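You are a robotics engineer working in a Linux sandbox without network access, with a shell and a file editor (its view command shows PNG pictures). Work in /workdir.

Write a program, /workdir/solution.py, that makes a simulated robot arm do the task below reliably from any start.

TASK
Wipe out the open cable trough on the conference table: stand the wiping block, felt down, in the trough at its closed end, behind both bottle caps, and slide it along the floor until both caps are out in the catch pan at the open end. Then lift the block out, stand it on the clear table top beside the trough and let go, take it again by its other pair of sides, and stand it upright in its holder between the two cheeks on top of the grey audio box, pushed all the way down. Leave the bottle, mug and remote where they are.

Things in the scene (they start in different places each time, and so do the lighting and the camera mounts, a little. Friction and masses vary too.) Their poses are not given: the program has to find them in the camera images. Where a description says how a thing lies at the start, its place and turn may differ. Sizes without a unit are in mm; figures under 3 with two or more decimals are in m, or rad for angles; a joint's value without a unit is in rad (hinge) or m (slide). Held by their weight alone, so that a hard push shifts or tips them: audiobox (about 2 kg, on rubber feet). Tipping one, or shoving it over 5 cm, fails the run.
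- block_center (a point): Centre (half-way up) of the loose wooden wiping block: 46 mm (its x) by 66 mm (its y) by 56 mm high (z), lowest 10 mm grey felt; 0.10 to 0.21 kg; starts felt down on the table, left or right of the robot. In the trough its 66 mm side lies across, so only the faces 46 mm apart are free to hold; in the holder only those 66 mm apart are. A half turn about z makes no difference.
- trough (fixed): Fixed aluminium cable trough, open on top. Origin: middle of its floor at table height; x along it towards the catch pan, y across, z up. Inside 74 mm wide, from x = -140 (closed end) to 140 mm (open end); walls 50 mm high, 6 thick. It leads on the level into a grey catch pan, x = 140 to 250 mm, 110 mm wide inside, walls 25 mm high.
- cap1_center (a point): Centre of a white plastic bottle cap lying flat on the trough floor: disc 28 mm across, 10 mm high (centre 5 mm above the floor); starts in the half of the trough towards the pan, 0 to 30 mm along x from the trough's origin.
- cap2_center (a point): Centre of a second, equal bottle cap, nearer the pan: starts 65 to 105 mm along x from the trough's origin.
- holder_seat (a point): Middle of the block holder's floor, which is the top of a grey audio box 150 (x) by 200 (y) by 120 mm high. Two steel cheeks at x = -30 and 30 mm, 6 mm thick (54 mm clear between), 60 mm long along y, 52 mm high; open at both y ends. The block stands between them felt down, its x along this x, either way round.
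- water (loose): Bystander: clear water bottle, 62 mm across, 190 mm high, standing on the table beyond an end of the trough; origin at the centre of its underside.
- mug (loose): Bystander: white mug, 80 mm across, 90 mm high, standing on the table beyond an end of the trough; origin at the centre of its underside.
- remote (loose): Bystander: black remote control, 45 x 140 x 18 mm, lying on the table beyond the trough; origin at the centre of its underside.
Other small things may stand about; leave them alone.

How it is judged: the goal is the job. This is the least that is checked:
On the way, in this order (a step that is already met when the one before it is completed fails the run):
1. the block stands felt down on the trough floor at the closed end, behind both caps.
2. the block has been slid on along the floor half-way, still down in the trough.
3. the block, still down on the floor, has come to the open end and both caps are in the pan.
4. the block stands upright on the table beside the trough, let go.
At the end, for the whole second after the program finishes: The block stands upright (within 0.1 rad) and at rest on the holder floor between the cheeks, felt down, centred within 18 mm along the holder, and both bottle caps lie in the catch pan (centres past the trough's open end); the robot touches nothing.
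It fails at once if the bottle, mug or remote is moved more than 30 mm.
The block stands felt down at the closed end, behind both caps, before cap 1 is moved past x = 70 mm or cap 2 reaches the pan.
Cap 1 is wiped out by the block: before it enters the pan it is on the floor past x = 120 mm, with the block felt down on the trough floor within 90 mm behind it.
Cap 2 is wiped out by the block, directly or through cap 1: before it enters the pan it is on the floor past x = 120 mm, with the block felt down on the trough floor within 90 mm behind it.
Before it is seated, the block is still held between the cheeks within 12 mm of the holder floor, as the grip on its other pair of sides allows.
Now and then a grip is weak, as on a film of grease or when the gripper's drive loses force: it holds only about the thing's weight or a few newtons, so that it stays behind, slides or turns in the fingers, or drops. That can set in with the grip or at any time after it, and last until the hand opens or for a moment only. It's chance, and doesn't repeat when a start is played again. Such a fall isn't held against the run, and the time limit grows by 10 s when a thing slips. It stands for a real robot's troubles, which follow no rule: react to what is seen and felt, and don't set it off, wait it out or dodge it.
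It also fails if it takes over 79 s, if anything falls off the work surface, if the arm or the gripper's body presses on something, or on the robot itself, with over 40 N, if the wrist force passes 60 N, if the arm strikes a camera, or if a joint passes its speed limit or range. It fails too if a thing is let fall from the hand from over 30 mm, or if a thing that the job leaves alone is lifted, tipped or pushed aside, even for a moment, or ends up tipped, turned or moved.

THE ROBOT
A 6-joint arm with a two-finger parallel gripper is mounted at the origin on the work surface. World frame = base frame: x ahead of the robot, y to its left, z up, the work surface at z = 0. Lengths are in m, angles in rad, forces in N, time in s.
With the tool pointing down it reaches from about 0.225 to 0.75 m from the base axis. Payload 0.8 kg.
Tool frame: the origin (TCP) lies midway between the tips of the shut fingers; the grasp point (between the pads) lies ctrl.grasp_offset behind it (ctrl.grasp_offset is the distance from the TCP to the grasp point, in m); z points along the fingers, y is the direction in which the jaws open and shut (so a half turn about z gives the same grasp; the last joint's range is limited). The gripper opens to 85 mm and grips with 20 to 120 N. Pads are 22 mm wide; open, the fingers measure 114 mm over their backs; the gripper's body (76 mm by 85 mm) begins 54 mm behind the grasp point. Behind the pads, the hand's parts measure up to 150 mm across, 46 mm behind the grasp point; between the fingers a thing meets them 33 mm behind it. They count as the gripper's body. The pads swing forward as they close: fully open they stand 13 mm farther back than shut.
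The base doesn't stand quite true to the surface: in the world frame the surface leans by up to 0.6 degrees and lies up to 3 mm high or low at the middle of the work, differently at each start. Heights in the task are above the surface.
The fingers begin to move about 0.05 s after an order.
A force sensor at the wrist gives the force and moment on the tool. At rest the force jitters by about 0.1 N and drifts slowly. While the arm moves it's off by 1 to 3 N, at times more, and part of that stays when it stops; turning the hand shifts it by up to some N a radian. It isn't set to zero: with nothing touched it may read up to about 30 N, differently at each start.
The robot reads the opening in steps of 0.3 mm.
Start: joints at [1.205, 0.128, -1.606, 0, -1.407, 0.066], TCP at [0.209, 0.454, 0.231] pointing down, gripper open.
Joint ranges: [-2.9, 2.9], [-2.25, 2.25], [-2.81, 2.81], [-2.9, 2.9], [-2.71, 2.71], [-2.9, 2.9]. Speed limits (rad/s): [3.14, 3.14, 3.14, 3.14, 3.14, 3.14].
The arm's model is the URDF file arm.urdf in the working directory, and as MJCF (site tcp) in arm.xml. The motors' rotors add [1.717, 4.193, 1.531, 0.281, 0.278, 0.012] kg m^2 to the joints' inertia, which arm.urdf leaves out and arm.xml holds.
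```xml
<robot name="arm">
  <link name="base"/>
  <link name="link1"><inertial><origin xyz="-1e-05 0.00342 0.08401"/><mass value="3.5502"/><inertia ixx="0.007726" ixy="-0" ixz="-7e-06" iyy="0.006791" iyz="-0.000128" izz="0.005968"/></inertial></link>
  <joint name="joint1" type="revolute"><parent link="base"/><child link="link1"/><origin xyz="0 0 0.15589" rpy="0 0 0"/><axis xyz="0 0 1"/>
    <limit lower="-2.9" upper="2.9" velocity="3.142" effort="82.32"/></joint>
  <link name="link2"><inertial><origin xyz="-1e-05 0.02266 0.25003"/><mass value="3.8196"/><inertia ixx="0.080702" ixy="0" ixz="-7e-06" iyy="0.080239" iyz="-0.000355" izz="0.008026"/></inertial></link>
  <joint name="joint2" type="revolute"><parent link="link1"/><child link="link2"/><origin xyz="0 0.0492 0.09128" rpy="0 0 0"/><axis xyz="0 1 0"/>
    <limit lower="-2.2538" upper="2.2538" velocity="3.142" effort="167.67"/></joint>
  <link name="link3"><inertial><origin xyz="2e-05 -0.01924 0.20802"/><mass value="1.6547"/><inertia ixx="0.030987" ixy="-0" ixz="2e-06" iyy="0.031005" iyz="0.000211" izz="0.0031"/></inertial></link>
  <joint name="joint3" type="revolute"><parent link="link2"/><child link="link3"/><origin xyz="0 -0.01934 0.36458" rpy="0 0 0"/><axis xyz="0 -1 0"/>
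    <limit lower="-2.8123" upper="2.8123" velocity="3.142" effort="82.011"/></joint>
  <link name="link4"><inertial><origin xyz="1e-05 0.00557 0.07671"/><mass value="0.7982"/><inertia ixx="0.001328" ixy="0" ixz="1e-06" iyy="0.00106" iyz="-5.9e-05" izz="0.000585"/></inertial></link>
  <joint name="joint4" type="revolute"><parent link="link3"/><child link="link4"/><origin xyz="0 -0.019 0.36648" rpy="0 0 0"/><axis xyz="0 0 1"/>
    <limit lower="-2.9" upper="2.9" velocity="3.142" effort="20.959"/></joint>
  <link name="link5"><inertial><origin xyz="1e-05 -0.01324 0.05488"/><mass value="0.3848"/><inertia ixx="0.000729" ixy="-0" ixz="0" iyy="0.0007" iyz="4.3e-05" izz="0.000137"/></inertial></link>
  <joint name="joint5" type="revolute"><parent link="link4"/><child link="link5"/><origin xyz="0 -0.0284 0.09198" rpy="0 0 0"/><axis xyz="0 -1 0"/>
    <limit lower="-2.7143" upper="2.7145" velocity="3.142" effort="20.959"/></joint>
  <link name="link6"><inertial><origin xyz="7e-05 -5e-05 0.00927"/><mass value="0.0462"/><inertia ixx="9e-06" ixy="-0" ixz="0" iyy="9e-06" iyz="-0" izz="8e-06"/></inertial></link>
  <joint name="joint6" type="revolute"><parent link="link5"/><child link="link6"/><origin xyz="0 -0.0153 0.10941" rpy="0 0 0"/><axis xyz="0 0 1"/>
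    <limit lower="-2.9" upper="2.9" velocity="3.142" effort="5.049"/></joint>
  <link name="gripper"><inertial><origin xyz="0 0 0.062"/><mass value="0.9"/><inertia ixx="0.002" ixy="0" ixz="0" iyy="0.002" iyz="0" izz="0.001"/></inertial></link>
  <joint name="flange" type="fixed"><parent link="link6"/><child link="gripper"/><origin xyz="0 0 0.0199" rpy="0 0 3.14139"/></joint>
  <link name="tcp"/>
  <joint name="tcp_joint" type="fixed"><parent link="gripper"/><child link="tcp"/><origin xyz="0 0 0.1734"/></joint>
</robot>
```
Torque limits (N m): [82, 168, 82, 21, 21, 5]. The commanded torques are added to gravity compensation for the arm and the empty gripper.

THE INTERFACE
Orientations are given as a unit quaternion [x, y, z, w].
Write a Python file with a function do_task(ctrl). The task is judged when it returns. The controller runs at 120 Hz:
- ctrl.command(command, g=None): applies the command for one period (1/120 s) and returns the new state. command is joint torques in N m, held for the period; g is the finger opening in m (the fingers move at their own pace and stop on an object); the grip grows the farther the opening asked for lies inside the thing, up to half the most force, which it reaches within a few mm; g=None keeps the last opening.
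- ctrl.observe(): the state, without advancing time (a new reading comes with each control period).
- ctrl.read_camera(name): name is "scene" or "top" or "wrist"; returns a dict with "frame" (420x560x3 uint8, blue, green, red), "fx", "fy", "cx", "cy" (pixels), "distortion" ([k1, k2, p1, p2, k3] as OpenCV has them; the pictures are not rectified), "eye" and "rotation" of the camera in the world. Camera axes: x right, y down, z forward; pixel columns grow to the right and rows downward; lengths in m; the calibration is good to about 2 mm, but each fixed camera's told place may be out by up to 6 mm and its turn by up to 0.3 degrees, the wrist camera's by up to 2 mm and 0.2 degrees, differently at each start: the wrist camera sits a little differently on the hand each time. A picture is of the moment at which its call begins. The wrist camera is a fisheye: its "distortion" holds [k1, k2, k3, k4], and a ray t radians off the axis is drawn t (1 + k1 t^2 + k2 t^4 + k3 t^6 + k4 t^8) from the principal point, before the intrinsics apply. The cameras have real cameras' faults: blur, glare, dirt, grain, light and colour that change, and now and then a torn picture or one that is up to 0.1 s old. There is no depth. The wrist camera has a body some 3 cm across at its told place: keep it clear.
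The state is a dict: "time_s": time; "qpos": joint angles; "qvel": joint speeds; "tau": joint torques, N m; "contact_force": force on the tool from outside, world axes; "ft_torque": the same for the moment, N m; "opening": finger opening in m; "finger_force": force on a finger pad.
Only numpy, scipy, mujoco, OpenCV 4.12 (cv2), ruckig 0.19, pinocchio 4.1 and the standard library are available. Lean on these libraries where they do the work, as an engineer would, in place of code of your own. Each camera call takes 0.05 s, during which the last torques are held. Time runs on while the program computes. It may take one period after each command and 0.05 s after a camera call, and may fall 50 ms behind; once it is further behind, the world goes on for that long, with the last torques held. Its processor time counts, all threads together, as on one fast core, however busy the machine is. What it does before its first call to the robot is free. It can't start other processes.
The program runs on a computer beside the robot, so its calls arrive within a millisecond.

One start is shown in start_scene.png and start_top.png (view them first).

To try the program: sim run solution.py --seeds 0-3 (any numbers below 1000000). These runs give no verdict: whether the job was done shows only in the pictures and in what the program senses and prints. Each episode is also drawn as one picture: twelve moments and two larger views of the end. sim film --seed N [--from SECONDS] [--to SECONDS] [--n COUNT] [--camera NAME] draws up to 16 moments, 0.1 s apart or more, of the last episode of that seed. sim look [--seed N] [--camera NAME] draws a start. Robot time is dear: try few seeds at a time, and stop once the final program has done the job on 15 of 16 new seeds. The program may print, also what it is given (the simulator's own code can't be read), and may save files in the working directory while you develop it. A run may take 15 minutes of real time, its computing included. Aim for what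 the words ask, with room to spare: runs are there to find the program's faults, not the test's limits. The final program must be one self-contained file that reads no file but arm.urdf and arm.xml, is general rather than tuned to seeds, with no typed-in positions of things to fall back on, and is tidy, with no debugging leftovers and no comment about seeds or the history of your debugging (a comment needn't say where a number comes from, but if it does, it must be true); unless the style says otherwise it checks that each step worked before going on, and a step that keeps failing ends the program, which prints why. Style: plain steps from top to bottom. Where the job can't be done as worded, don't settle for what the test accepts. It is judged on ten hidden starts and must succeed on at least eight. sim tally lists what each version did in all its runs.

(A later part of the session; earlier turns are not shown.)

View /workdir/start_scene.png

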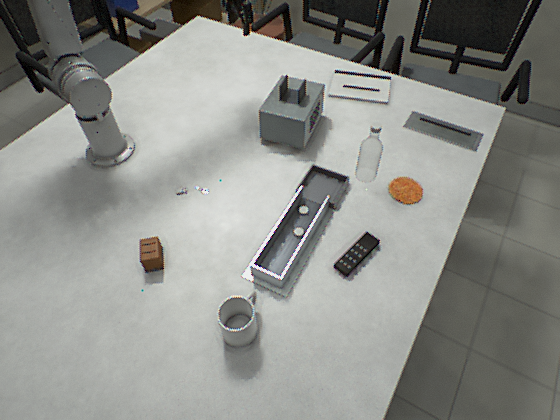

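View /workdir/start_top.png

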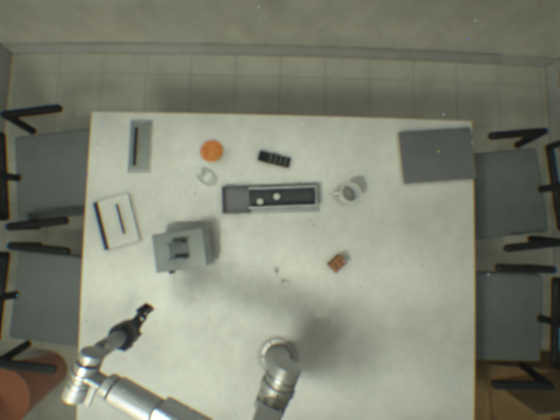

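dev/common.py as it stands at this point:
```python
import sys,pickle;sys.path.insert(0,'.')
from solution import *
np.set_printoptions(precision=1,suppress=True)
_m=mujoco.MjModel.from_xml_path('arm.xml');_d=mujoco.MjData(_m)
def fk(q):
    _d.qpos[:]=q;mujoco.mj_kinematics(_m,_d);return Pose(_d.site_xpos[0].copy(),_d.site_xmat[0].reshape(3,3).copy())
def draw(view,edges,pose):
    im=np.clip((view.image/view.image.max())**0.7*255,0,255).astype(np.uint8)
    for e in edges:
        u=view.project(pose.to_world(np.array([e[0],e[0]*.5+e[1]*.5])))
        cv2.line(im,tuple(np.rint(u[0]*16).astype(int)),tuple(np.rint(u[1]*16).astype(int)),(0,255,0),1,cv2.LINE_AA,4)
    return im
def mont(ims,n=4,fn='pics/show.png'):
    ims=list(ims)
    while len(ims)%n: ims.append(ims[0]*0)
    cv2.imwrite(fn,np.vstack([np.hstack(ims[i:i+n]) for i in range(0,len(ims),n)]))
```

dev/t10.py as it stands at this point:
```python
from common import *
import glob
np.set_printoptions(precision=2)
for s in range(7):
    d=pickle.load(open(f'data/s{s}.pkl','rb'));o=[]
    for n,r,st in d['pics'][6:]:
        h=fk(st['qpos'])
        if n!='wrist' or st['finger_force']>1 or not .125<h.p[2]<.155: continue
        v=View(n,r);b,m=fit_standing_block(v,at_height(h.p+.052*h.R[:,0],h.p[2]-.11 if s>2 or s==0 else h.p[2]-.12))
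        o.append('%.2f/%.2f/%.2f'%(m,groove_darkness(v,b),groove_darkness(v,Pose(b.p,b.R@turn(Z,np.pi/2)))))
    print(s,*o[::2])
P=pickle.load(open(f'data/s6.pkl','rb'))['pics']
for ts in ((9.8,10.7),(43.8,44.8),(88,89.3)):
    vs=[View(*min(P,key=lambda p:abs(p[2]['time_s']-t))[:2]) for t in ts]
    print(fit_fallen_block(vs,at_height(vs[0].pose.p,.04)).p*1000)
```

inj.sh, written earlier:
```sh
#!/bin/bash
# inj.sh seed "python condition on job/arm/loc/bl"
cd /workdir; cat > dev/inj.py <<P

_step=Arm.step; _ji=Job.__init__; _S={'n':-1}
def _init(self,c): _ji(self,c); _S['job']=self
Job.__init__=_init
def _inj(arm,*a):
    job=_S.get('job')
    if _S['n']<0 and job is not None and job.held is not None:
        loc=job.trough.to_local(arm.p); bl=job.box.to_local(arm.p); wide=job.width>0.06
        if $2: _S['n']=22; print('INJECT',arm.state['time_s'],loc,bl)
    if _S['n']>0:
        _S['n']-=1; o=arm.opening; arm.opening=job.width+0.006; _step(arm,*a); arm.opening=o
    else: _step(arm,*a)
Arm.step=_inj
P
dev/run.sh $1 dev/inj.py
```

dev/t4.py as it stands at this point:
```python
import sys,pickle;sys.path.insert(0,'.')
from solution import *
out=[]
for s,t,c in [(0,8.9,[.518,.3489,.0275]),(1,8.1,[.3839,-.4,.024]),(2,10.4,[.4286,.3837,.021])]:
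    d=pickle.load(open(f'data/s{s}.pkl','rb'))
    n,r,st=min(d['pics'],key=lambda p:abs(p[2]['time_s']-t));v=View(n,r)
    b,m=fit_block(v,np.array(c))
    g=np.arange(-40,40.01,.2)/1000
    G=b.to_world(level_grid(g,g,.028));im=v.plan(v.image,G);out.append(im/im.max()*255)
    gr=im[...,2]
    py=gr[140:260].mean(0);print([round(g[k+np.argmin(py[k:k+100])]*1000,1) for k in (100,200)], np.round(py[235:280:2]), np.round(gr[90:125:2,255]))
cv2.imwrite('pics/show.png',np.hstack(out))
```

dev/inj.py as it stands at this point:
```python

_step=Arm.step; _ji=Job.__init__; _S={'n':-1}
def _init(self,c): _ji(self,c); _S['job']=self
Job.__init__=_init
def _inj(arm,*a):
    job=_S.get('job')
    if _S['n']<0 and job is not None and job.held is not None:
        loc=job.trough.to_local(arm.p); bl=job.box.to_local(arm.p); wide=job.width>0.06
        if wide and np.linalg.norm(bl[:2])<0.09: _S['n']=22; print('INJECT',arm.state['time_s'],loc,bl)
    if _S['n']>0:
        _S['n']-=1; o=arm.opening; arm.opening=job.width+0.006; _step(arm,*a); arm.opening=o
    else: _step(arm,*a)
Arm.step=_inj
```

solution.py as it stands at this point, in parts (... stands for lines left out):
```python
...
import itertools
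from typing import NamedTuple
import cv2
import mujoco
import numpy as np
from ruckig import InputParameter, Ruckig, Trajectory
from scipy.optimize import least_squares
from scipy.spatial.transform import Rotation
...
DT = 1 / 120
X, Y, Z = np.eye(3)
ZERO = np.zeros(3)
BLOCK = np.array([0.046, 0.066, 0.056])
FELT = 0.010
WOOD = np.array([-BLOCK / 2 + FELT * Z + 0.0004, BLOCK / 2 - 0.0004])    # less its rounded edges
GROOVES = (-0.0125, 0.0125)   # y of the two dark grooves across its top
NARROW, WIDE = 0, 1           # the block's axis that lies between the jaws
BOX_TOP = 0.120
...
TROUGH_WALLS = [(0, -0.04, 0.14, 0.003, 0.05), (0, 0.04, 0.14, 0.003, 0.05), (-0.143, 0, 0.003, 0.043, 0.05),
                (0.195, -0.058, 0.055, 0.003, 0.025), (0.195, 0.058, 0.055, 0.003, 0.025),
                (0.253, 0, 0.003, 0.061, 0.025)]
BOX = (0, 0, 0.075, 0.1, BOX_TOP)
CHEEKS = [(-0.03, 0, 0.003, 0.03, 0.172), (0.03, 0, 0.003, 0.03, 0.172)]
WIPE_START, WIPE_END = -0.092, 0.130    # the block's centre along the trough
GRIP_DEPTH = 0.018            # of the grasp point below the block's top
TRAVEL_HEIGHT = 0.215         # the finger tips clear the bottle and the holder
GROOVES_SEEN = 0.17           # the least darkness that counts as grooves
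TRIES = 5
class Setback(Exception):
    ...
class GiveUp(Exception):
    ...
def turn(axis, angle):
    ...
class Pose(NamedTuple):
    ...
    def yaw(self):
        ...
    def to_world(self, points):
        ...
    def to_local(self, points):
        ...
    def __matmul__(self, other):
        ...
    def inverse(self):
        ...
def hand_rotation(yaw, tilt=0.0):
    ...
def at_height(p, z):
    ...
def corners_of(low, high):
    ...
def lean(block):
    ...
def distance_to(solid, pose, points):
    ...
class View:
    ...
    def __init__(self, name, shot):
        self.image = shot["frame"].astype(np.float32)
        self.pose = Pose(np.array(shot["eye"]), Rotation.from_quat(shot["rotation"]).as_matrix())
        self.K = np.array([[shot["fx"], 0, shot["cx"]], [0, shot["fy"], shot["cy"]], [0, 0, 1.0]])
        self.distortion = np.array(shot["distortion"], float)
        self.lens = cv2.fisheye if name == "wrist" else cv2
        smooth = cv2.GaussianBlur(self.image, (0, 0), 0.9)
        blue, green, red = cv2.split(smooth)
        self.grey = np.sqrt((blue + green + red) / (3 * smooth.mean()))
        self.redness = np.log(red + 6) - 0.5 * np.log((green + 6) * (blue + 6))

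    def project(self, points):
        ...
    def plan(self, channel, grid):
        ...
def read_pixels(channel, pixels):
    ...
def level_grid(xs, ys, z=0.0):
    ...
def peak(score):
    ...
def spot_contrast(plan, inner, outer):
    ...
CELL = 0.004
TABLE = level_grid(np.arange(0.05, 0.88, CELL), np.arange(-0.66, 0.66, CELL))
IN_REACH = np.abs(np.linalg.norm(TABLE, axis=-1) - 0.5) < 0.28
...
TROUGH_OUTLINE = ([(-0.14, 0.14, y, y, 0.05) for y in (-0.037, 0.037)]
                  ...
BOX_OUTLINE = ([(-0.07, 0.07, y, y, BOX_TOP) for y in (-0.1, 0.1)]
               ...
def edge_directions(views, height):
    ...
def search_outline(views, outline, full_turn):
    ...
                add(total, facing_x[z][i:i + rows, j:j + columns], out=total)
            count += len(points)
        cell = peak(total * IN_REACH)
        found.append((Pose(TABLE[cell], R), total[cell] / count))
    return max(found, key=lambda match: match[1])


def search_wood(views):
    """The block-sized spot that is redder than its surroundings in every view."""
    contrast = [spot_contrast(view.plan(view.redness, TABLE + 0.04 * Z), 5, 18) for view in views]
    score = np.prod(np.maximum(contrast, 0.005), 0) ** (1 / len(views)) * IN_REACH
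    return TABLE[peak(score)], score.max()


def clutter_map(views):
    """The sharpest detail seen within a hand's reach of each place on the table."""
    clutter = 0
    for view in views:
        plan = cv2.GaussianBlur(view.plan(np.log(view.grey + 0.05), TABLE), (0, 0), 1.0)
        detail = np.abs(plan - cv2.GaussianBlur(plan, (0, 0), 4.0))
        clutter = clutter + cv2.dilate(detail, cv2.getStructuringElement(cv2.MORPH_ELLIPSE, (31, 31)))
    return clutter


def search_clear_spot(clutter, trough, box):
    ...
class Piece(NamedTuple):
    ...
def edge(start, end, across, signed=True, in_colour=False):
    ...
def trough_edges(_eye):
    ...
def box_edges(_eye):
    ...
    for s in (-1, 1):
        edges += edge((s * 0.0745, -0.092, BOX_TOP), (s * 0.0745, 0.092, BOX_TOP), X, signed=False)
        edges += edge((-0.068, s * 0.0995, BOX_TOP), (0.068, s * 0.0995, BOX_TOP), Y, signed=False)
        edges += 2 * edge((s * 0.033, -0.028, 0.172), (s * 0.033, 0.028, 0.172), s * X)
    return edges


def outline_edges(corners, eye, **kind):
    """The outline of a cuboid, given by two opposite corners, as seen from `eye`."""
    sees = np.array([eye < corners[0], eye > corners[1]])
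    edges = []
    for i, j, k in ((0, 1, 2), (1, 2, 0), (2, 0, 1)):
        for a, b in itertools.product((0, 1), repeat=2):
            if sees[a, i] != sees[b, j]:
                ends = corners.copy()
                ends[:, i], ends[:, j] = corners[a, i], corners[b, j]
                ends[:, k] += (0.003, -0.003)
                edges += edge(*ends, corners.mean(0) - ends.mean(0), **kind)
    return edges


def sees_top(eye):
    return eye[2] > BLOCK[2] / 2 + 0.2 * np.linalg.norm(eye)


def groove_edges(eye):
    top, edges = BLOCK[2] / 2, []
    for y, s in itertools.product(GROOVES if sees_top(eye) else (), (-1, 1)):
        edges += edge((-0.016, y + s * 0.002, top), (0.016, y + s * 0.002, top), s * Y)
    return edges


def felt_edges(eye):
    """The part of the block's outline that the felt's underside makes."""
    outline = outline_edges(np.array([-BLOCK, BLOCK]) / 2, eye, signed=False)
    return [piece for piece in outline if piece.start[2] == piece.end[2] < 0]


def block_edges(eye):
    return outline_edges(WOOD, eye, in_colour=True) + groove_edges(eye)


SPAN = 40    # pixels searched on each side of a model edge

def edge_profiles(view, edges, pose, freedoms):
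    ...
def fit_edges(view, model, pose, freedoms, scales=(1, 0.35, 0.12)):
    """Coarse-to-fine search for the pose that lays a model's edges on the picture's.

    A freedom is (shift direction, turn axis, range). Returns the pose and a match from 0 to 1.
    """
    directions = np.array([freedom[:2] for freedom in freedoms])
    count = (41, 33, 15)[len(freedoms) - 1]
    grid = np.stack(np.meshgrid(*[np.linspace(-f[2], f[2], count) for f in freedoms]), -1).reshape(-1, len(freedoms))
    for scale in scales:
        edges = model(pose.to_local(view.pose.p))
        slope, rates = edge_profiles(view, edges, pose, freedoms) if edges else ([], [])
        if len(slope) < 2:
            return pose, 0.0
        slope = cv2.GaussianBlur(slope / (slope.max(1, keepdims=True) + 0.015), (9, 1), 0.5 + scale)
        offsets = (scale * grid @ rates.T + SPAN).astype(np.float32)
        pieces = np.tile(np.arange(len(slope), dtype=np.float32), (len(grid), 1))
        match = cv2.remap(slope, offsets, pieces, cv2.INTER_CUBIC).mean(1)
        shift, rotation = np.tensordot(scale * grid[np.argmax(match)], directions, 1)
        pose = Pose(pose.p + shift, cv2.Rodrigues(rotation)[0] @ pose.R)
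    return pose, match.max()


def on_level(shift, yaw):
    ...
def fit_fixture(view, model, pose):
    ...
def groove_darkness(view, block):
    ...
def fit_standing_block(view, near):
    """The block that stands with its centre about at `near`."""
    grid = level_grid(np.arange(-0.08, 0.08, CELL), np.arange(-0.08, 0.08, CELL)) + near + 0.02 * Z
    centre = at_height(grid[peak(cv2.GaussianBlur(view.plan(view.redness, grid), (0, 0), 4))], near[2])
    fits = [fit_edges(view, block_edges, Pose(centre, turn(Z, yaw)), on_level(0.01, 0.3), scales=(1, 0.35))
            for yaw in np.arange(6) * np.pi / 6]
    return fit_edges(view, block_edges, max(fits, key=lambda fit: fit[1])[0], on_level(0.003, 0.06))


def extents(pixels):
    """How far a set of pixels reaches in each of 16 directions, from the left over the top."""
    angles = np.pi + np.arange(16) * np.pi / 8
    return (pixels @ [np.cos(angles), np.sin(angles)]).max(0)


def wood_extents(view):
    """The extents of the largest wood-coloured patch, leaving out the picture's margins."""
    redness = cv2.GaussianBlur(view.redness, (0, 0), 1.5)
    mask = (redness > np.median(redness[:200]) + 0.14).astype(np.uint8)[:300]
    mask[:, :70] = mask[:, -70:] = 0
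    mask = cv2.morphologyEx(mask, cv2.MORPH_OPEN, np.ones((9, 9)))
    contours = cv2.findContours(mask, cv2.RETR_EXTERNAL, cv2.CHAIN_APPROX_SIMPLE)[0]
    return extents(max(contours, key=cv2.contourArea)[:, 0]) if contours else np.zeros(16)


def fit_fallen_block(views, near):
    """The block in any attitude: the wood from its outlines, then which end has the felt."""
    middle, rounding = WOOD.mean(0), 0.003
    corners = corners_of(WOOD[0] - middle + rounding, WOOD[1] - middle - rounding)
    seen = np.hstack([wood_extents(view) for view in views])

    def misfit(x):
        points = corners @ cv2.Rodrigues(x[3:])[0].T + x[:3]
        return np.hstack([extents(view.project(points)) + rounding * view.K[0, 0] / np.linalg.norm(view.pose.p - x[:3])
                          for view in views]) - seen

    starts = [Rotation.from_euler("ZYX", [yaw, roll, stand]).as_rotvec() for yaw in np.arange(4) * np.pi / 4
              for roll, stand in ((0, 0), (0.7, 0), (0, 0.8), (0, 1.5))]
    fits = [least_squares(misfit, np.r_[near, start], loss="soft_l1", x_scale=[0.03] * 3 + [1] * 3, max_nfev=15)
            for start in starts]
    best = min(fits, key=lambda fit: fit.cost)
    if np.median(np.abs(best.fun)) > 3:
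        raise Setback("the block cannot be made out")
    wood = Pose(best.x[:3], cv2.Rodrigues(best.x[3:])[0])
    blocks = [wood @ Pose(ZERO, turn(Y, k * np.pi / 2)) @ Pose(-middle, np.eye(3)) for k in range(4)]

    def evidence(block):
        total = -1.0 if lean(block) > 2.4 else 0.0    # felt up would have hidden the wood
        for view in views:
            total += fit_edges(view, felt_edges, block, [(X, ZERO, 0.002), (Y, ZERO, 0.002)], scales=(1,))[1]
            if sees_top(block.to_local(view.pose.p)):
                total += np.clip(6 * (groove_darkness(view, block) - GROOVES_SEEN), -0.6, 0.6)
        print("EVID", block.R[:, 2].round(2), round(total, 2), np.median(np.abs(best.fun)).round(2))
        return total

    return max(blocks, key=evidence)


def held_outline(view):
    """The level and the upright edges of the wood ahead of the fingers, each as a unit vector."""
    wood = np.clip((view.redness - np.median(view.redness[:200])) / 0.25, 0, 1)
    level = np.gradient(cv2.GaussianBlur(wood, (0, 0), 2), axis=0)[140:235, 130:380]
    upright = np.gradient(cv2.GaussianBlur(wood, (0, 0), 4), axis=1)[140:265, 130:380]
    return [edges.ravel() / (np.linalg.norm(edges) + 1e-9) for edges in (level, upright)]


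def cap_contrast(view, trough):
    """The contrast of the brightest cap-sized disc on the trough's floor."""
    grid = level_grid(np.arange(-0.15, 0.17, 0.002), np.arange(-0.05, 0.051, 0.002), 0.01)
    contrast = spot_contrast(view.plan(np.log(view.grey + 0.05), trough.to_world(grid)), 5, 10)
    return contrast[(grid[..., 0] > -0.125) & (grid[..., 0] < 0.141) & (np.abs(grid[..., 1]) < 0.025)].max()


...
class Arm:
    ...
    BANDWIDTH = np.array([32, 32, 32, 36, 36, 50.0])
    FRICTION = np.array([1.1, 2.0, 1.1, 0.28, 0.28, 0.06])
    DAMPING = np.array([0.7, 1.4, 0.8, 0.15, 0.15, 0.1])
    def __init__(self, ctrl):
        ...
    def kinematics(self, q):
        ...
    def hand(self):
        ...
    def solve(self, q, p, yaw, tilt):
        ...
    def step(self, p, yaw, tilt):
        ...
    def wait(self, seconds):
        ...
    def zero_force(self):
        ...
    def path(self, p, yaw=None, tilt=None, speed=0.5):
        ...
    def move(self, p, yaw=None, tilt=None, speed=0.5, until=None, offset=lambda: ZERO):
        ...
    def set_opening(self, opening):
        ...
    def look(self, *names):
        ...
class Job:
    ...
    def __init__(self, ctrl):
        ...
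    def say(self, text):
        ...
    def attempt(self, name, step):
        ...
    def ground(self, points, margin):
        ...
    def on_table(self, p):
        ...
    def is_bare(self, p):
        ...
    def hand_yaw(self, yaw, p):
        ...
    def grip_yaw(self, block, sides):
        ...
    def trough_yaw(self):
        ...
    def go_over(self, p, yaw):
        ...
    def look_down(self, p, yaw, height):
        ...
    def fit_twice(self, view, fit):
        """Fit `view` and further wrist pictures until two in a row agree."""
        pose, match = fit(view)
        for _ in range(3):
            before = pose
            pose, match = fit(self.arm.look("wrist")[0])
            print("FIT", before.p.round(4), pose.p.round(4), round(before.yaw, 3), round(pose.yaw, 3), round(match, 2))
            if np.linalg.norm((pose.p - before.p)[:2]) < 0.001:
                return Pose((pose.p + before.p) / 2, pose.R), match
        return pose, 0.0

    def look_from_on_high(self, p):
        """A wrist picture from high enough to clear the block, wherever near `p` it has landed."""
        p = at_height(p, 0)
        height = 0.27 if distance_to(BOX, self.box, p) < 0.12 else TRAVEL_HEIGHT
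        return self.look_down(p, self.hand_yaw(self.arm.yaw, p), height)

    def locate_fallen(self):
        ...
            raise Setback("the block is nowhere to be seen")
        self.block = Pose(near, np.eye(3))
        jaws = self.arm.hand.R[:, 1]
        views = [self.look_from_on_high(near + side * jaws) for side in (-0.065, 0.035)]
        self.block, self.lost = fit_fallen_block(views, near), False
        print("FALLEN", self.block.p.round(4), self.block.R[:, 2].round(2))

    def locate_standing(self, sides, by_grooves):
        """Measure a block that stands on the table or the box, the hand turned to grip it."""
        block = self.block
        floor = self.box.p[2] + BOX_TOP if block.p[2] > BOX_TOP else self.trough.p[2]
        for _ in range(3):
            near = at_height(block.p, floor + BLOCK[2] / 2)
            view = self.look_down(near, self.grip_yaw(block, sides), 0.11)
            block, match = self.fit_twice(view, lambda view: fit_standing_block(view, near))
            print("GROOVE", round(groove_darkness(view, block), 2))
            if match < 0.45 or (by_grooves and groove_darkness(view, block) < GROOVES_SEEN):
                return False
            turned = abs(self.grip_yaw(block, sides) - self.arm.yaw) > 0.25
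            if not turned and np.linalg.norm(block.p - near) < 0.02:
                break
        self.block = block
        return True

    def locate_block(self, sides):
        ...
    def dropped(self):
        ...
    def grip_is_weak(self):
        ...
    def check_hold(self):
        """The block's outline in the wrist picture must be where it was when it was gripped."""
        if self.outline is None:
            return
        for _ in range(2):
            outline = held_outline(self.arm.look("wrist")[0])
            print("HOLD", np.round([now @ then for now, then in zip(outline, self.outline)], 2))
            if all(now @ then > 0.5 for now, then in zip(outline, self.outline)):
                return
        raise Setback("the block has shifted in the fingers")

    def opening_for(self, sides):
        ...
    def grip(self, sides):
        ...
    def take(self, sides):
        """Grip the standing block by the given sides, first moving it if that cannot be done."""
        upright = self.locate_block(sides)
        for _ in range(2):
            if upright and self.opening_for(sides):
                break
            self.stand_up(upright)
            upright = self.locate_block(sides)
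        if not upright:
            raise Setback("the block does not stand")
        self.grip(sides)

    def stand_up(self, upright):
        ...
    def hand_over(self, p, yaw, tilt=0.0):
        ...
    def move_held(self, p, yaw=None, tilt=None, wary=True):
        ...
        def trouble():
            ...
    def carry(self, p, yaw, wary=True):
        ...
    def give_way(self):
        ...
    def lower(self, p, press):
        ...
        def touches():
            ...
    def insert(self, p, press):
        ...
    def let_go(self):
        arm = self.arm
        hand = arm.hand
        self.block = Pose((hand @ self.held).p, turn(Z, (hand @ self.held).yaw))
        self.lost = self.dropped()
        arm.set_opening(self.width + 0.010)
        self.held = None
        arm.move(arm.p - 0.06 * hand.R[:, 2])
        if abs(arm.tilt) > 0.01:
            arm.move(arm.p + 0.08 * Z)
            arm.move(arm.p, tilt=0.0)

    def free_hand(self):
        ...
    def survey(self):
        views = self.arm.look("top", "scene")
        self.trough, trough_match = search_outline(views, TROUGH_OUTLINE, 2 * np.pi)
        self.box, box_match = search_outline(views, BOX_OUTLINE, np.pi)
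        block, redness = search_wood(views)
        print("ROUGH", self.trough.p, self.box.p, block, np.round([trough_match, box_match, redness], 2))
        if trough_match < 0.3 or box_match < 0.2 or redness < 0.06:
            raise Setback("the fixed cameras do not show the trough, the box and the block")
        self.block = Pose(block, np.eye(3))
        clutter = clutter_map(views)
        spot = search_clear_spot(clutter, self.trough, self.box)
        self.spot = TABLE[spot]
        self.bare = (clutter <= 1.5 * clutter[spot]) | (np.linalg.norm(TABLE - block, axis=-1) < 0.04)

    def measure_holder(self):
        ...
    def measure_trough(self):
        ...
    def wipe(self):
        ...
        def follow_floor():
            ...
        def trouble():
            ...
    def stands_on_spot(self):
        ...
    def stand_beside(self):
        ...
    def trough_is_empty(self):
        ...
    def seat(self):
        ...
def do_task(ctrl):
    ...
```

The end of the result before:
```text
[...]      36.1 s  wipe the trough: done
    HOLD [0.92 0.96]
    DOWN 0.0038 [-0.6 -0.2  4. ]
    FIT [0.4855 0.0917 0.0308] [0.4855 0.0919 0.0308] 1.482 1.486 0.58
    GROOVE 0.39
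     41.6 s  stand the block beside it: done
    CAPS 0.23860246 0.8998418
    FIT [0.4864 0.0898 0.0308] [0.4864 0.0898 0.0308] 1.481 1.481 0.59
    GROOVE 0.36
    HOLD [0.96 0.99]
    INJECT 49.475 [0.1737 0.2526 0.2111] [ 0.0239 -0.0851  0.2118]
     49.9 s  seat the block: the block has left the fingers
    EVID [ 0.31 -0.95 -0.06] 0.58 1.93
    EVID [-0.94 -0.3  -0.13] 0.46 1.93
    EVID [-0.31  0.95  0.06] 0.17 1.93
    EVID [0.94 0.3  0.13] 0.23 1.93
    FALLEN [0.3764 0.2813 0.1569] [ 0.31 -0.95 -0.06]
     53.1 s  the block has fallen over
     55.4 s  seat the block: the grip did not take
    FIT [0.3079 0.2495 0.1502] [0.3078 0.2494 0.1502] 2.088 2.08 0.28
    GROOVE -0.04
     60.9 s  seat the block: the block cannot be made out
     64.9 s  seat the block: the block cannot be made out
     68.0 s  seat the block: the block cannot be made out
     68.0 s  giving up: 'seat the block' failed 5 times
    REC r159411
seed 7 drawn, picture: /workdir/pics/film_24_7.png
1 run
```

```bash
cd /workdir; cat > dev/pick.py <<'E'
from common import *
ims=[]
for a in sys.argv[1:]:
    s,t0,t1=a.split(':');d=pickle.load(open(f'data/s{s}.pkl','rb'))
    for p in d['pics']:
        if float(t0)<=p[2]['time_s']<=float(t1):
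            im=p[1]['frame'].copy()
            if p[0]=='wrist':
                v=View(*p[:2]);r=cv2.GaussianBlur(v.redness,(0,0),1.5);m=cv2.morphologyEx((r>np.median(r[:200])+.14).astype(np.uint8),cv2.MORPH_OPEN,np.ones((9,9)))
                im=(255*(im/im.max())**.7).astype(np.uint8);cv2.drawContours(im,cv2.findContours(m,0,2)[0],-1,(0,255,0),1)
            cv2.putText(im,'%s %.1f'%(s,p[2]['time_s']),(5,25),0,.8,(0,0,255),2);ims.append(im)
mont(ims,4,'pics/a.png')
E
python dev/pick.py 5:38.7:38.9 6:35:39 7:9.3:13.6 7:50:61
```

View /workdir/pics/a.png

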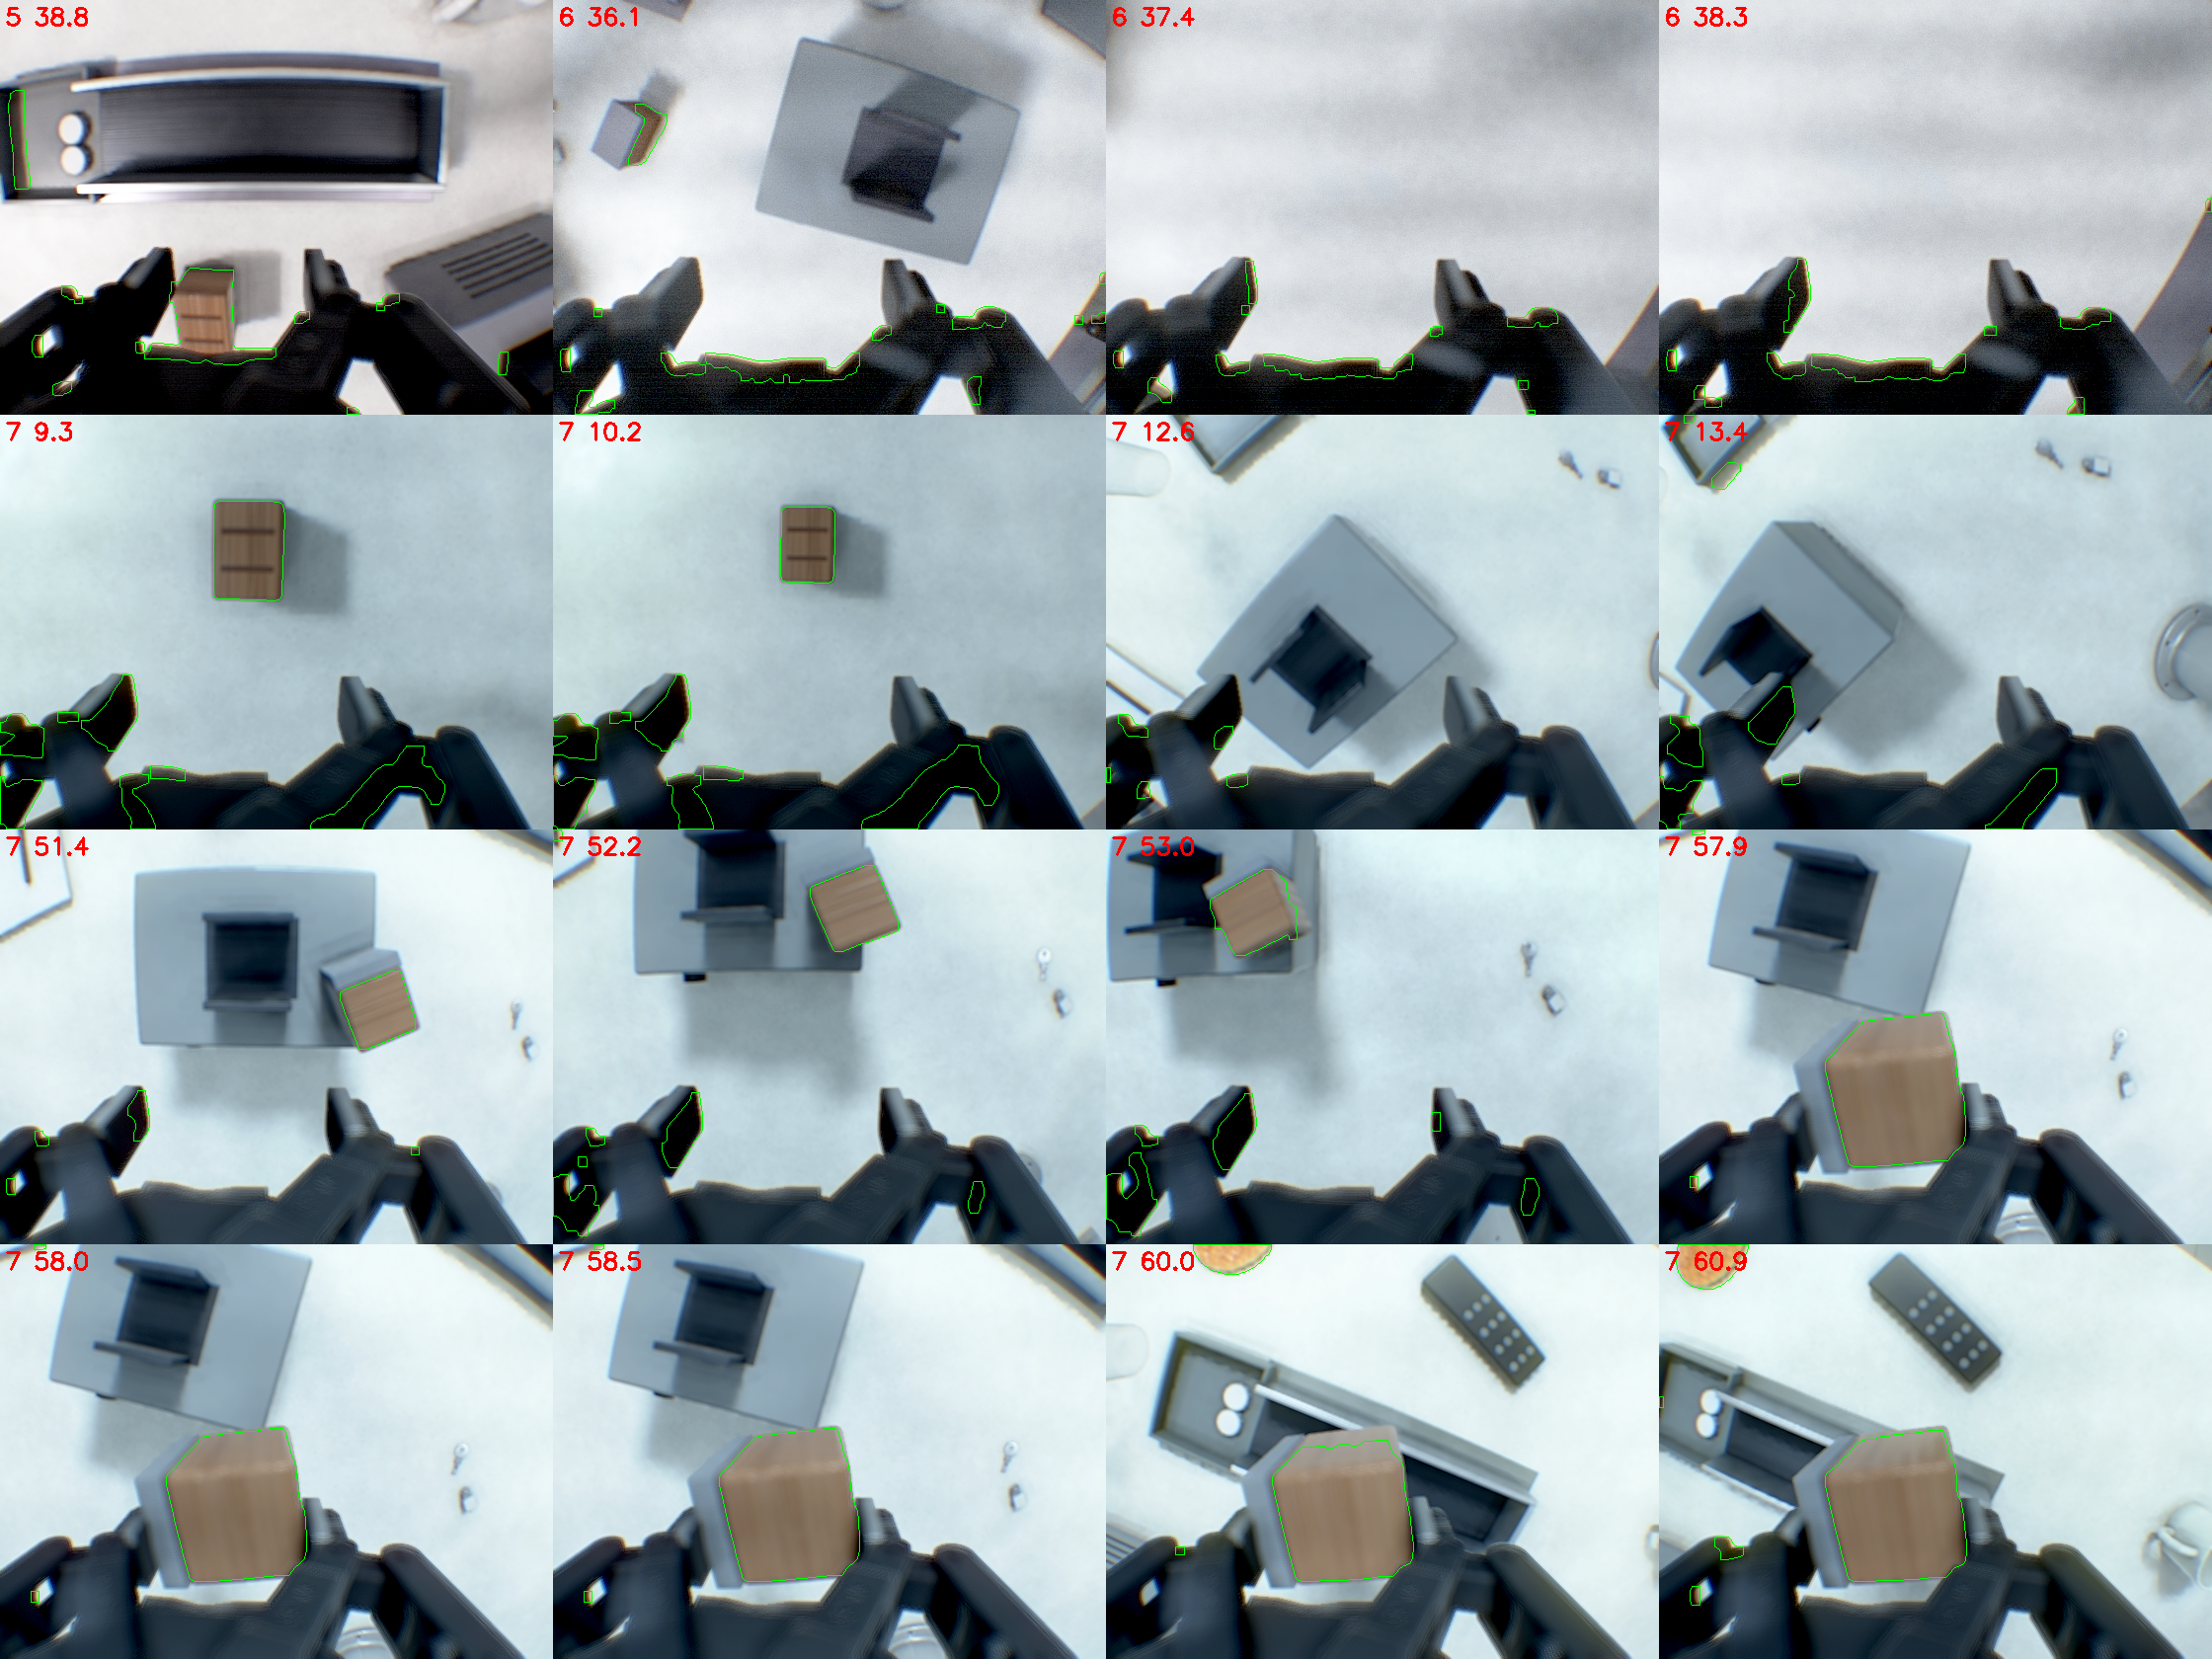

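```bash
cd /workdir; python - <<'E'
s=open('solution.py').read()
def rep(a,b):
    global s
    assert s.count(a)==1,a
    s=s.replace(a,b)
def cut(a,b,new):
    global s
    i=s.index(a);j=s.index(b,i);s=s[:i]+new+s[j:]
cut('def felt_edges','def block_edges','')
cut('def outline_edges','def sees_top','''def wood_edges(eye):
    """The outline of the block's wooden part as seen from `eye`."""
    sees = np.array([eye < WOOD[0], eye > WOOD[1]])
    edges = []
    for i, j, k in ((0, 1, 2), (1, 2, 0), (2, 0, 1)):
        for a, b in itertools.product((0, 1), repeat=2):
            if sees[a, i] != sees[b, j]:
                ends = WOOD.copy()
                ends[:, i], ends[:, j] = WOOD[a, i], WOOD[b, j]
                ends[:, k] += (0.003, -0.003)
                edges += edge(*ends, WOOD.mean(0) - ends.mean(0), in_colour=True)
    return edges


''')
rep("return outline_edges(WOOD, eye, in_colour=True) + groove_edges(eye)","return wood_edges(eye) + groove_edges(eye)")
rep('''        edges = model(pose.to_local(view.pose.p))
        slope, rates = edge_profiles(view, edges, pose, freedoms) if edges else ([], [])
''','''        slope, rates = edge_profiles(view, model(pose.to_local(view.pose.p)), pose, freedoms)
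''')
rep('''    return fit_edges(view, block_edges, max(fits, key=lambda fit: fit[1])[0], on_level(0.003, 0.06))
''','''    block = max(fits, key=lambda fit: fit[1])[0]
    block, _ = fit_edges(view, block_edges, block, [(X, ZERO, 0.003), (Y, ZERO, 0.003), (Z, ZERO, 0.01)])
    block, match = fit_edges(view, block_edges, block, on_level(0.002, 0.06))
    sight = block.p - view.pose.p    # its size tells its height less well than the floor does
    return Pose(block.p + sight * (near[2] - block.p[2]) / sight[2], block.R), match
''')
cut('def extents','def held_outline','''def extents(pixels):
    """How far a set of pixels reaches in each of 16 directions."""
    angles = np.arange(16) * np.pi / 8
    return (pixels @ [np.cos(angles), np.sin(angles)]).max(0)


def wood_extents(view, near):
    """The extents of the largest wood-coloured patch around `near`, if there is one."""
    redness = cv2.GaussianBlur(view.redness, (0, 0), 1.5)[:FINGER_ROW]
    window = cv2.circle(np.zeros(redness.shape, np.uint8), view.project(near).astype(int).tolist(), 100, 1, -1)
    mask = cv2.morphologyEx(window * (redness > np.median(redness) + 0.14), cv2.MORPH_OPEN, np.ones((5, 5)))
    contours = cv2.findContours(mask, cv2.RETR_EXTERNAL, cv2.CHAIN_APPROX_SIMPLE)[0]
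    patches = [contour for contour in contours if cv2.contourArea(contour) > 250]
    return extents(max(patches, key=cv2.contourArea)[:, 0]) if patches else None


def fit_fallen_block(views, near):
    """The block in any attitude, from the wood seen from several sides and from its grooves."""
    seen = [(view, reach) for view in views if (reach := wood_extents(view, near)) is not None]
    if len(seen) < 2:
        raise Setback("the block cannot be made out")
    rounding = 0.003
    corners = corners_of(WOOD[0] + rounding, WOOD[1] - rounding)
    normals = np.array([X, -X, Y, -Y, Z])
    on_face = normals @ (corners - WOOD.mean(0)).T > 0

    def pose_of(x):
        return Pose(x[:3], cv2.Rodrigues(x[3:])[0])

    def misfit(x):
        block, errors = pose_of(x), []
        for view, reach in seen:
            eye = block.to_local(view.pose.p)
            facing = normals @ eye - np.abs(normals) @ BLOCK / 2
            shown = on_face[facing >= min(0.01, facing.max())].any(0)
            pixels = view.project(block.to_world(corners[shown]))
            errors.append(extents(pixels) + rounding * view.K[0, 0] / np.linalg.norm(eye) - reach)
        return np.hstack(errors)

    def doubt(fit):
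        block = pose_of(fit.x)
        grooves = [np.clip(3 * (groove_darkness(view, block) - GROOVES_SEEN), -0.5, 0.5)
                   for view in views if sees_top(block.to_local(view.pose.p))]
        return np.abs(fit.fun).mean() - sum(grooves)

    attitudes = [(yaw, 0, roll) for yaw in range(0, 180, 45) for roll in (0, 180)]
    attitudes += [(yaw, *tip) for yaw in range(0, 360, 45) for tip in ((85, 0), (0, 85))]
    starts = Rotation.from_euler("ZYX", attitudes, degrees=True).as_rotvec()
    fits = [least_squares(misfit, np.r_[near, start], loss="soft_l1", f_scale=2, x_scale=[0.03] * 3 + [1] * 3,
                          max_nfev=10) for start in starts]
    best = min(fits, key=doubt)
    for fit in sorted(fits, key=doubt)[:6]: print("EVID", pose_of(fit.x).R[:, 2].round(2), fit.x[:3].round(3), np.abs(fit.fun).mean().round(2), doubt(fit).round(2))
    if np.median(np.abs(best.fun)) > 4:
        raise Setback("the block cannot be made out")
    return pose_of(best.x)


''')
rep("TRIES = 5\n","FINGER_ROW = 255              # the wrist picture is free of the hand above this row\nTRIES = 5\n")
rep("(grid[..., 0] > -0.125) & (grid[..., 0] < 0.141)","(np.abs(grid[..., 0]) < 0.125)")
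cut('def search_wood','def clutter_map','''def search_wood(views, where=IN_REACH):
    """The block-sized spot that is redder than its surroundings in every view, and by how much."""
    contrast = []
    for view in views:
        pixels = view.project(TABLE + 0.04 * Z)
        contrast.append(spot_contrast(read_pixels(view.redness, pixels), 5, 18))
        where = where & (pixels > 0).all(-1) & (pixels < view.clear_size).all(-1)
    score = np.prod(np.maximum(contrast, 0.005), 0) ** (1 / len(views)) * where
    return TABLE[peak(score)] + 0.04 * Z, score.max()


''')
rep('''        smooth = cv2.GaussianBlur(self.image, (0, 0), 0.9)
''','''        self.clear_size = (self.image.shape[1], FINGER_ROW if name == "wrist" else self.image.shape[0])
        smooth = cv2.GaussianBlur(self.image, (0, 0), 0.9)
''')
rep("(np.linalg.norm(TABLE - block, axis=-1) < 0.04)","(np.linalg.norm(TABLE - at_height(block, 0), axis=-1) < 0.04)")
cut('    def look_from_on_high','    def locate_standing','''    def look_from_on_high(self, p, yaw, aside=0.0):
        """A wrist picture from high enough to clear the block, wherever near `p` it has landed."""
        height = 0.29 if distance_to(BOX, self.box, p) < 0.08 else TRAVEL_HEIGHT
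        return self.look_down(at_height(p, 0) + turn(Z, yaw) @ [0.01, aside, 0], yaw, height)

    def search_for_block(self):
        """Roughly where the block has gone: near where it was, or else anywhere."""
        last = at_height(self.block.p, 0)
        around = IN_REACH & (np.linalg.norm(TABLE - last, axis=-1) < 0.25)
        views = [self.look_from_on_high(last, self.hand_yaw(self.arm.yaw, last))] + self.arm.look("scene")
        found = [(*search_wood([view], around), view) for view in views]
        if max(redness for _, redness, _ in found) < 0.12:
            self.go_over(*self.home)
            found = [(*search_wood([view]), view) for view in self.arm.look("top", "scene")]
        p, redness, view = max(found, key=lambda find: find[1])
        print("SEARCH", [(f[0].round(3), round(f[1], 2)) for f in found])
        if redness < 0.12:
            raise Setback("the block is nowhere to be seen")
        on_box = p + (view.pose.p - p) * BOX_TOP / (view.pose.p[2] - p[2])
        return on_box if distance_to(BOX, self.box, on_box) < 0.005 else p

    def locate_fallen(self):
        """Find the block and measure it from four sides."""
        self.lost = True
        near = self.search_for_block()
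        bearing = np.arctan2(near[1], near[0])
        sense = 1 if self.arm.yaw < bearing else -1
        views = [self.look_from_on_high(near, bearing + sense * yaw, sense * aside)
                 for yaw, aside in ((-0.8, -0.1), (0.8, -0.1), (-0.8, 0.1), (0.8, 0.1))]
        self.block, self.lost = fit_fallen_block(views, near), False
        print("FALLEN", self.block.p.round(4), self.block.R[:, 2].round(2))

''')
rep("if match < 0.45 or (by","if match < 0.42 or (by")
rep("arm.set_opening(self.width + 0.010)",'arm.set_opening(min(max(self.width, arm.state["opening"]) + 0.010, 0.085))')
rep('''        for _ in range(2):
            if upright and''','''        for _ in range(3):
            if upright and''')
open('solution.py','w').write(s)
E
sed -i 's/^P=pickle.*$/sys.exit()/; s/range(7)/range(8)/' dev/t10.py; python dev/t10.py
(dev/inj.sh 6 "wide and np.linalg.norm(bl[:2])<0.2";  dev/inj.sh 7 "wide and np.linalg.norm(bl[:2])<0.09") | grep -v -E "^    (FIT|HOLD|ROUGH|REC|GROO)"
```

```text
0 0.77/0.45/-0.06 0.76/0.38/0.02 0.76/0.41/0.02
1 0.77/0.68/-0.04
2 0.73/0.34/0.02
3 0.76/0.46/0.11 0.75/0.46/0.10 0.76/0.43/0.08
4 0.74/0.44/0.13 0.74/0.44/0.14 0.78/0.42/0.09 0.77/0.41/0.08 0.78/0.42/0.08 0.77/0.42/0.09 0.76/0.41/0.09 0.77/0.45/0.09
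5 0.80/0.69/0.00 0.77/0.66/-0.02 0.78/0.68/0.06 0.79/0.67/0.06 0.78/0.67/0.06 0.79/0.67/0.05
6 0.65/0.21/0.07 0.68/0.35/0.06 0.65/0.31/0.11 0.66/0.32/0.08
7 0.74/0.47/0.03 0.73/0.44/-0.01 0.72/0.45/-0.00 0.72/0.39/-0.04 0.73/0.36/-0.02
seed 6: stopped at 79.00 s: out of time (79.0 s, 1.23 s of it while the program computed)
  peaks (forces smoothed over 0.04 s; joint_speed as a share of its limit): {'wrist_N': 9.43, 'joint_speed': 0.69}
  printed:
      0.2 s  survey the table: done
      3.5 s  measure the holder: done
      5.9 s  measure the trough: done
    DOWN -0.0016 [-0.8  0.3  6.2]
    SLID [0.     0.     0.0006] [-0.  -0.4  5.4]
     21.4 s  wipe the trough: done
    DOWN -0.0004 [-0.6  0.4  6.3]
     27.3 s  stand the block beside it: done
    CAPS 0.21193355 1.1259831
    INJECT 34.35 [-0.2386  0.1221  0.2119] [0.0114 0.1982 0.2117]
     34.8 s  seat the block: the block has left the fingers
    SEARCH [(array([ 0.402, -0.176,  0.04 ]), np.float32(0.3)), (array([ 0.418, -0.164,  0.04 ]), np.float32(0.35))]
    EVID [-0.12 -0.06 -0.99] [ 0.379 -0.145  0.013] 1.82 1.82
    EVID [ 0.41 -0.55 -0.73] [ 0.369 -0.132 -0.032] 7.43 7.43
    EVID [-0.11  0.13 -0.99] [ 0.39  -0.153  0.039] 8.12 8.12
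    EVID [-0.02 -0.35 -0.94] [ 0.374 -0.136 -0.023] 8.45 8.45
    EVID [ 0.85  0.37 -0.38] [ 0.373 -0.142 -0.05 ] 8.74 8.74
    EVID [ 0.13  0.99 -0.1 ] [ 0.375 -0.149 -0.059] 8.78 8.78
    FALLEN [ 0.3787 -0.1446  0.0127] [-0.12 -0.06 -0.99]
     42.2 s  the block has fallen over
    DOWN -0.005 [0.3 0.2 2.7]
    SEARCH [(array([ 0.43 , -0.024,  0.04 ]), np.float32(0.58)), (array([ 0.43 , -0.016,  0.04 ]), np.float32(0.36))]
    EVID [ 0.21 -0.98 -0.02] [ 0.426 -0.015  0.039] 1.05 1.05
    EVID [ 0.21 -0.98 -0.02] [ 0.426 -0.015  0.039] 1.05 1.05
    EVID [-0.22  0.98 -0.03] [ 0.429 -0.026  0.04 ] 1.9 1.9
    EVID [-0.22  0.98 -0.03] [ 0.429 -0.026  0.04 ] 1.9 1.9
    EVID [0.97 0.23 0.02] [ 0.423 -0.022  0.039] 1.93 2.36
    EVID [0.97 0.23 0.02] [ 0.423 -0.022  0.039] 1.93 2.36
    FALLEN [ 0.4263 -0.0155  0.0389] [ 0.21 -0.98 -0.02]
     59.8 s  the block has fallen over
    DOWN -0.0007 [ 0.1 -0.   3. ]
    DOWN -0.0017 [-1.2  1.6  9.7]
    SEAT 0.002224304413941114 -0.0005685971884462911
     78.9 s  seat the block: done
seed 6 drawn, picture: /workdir/pics/film_25_6.png
1 run
seed 7: ran (64.74 s, 1.18 s of it while the program computed)
  peaks (forces smoothed over 0.04 s; joint_speed as a share of its limit): {'wrist_N': 9.86, 'joint_speed': 0.68}
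  printed:
      0.2 s  survey the table: done
      1.9 s  measure the holder: done
      4.2 s  measure the trough: done
    DOWN 0.0036 [-1.1 -0.2  5.5]
    SLID [ 0.     -0.      0.0023] [-0.6 -0.8  5.4]
     20.0 s  wipe the trough: done
    DOWN 0.0038 [-1.2 -0.3  5. ]
     25.6 s  stand the block beside it: done
    CAPS 0.23893401 0.9015693
    INJECT 33.4333 [0.1738 0.2527 0.2112] [ 0.0238 -0.085   0.2118]
     33.8 s  seat the block: the block has left the fingers
    SEARCH [(array([0.306, 0.236, 0.04 ]), np.float32(0.52)), (array([0.294, 0.388, 0.04 ]), np.float32(0.38))]
    EVID [-0.48 -0.87 -0.04] [0.356 0.269 0.148] 1.85 1.35
    EVID [-0.49 -0.87 -0.04] [0.355 0.269 0.147] 1.85 1.35
    EVID [ 0.49  0.86 -0.15] [0.349 0.259 0.149] 2.3 2.3
    EVID [ 0.52  0.85 -0.08] [0.349 0.259 0.148] 2.4 2.4
    EVID [ 0.5   0.86 -0.12] [0.35  0.258 0.152] 3.57 3.57
    EVID [ 0.47  0.88 -0.05] [0.348 0.259 0.152] 3.84 3.84
    FALLEN [0.3555 0.2694 0.1478] [-0.48 -0.87 -0.04]
     41.0 s  the block has fallen over
     44.2 s  seat the block: the block has left the fingers
    SEARCH [(array([0.462, 0.204, 0.04 ]), np.float32(0.42)), (array([0.474, 0.22 , 0.04 ]), np.float32(0.4))]
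    EVID [-0.03  0.03  1.  ] [0.47  0.202 0.029] 1.97 0.21
    EVID [-0.05  0.05  1.  ] [0.47  0.202 0.029] 1.99 0.3
    EVID [ 0.04  1.   -0.08] [0.47  0.196 0.033] 1.6 1.6
    EVID [ 0.05  1.   -0.08] [0.47  0.196 0.033] 1.6 1.6
    EVID [ 0.04  1.   -0.09] [0.47  0.196 0.033] 1.6 1.6
    EVID [0.06 1.   0.01] [0.471 0.197 0.039] 2.28 2.28
    FALLEN [0.4701 0.202  0.0291] [-0.03  0.03  1.  ]
    DOWN 0.0013 [-2.1 -1.5  9.8]
    SEAT 0.0025913846466250473 0.0005712968728405305
     63.2 s  seat the block: done
seed 7 drawn, picture: /workdir/pics/film_26_7.png
1 run
```

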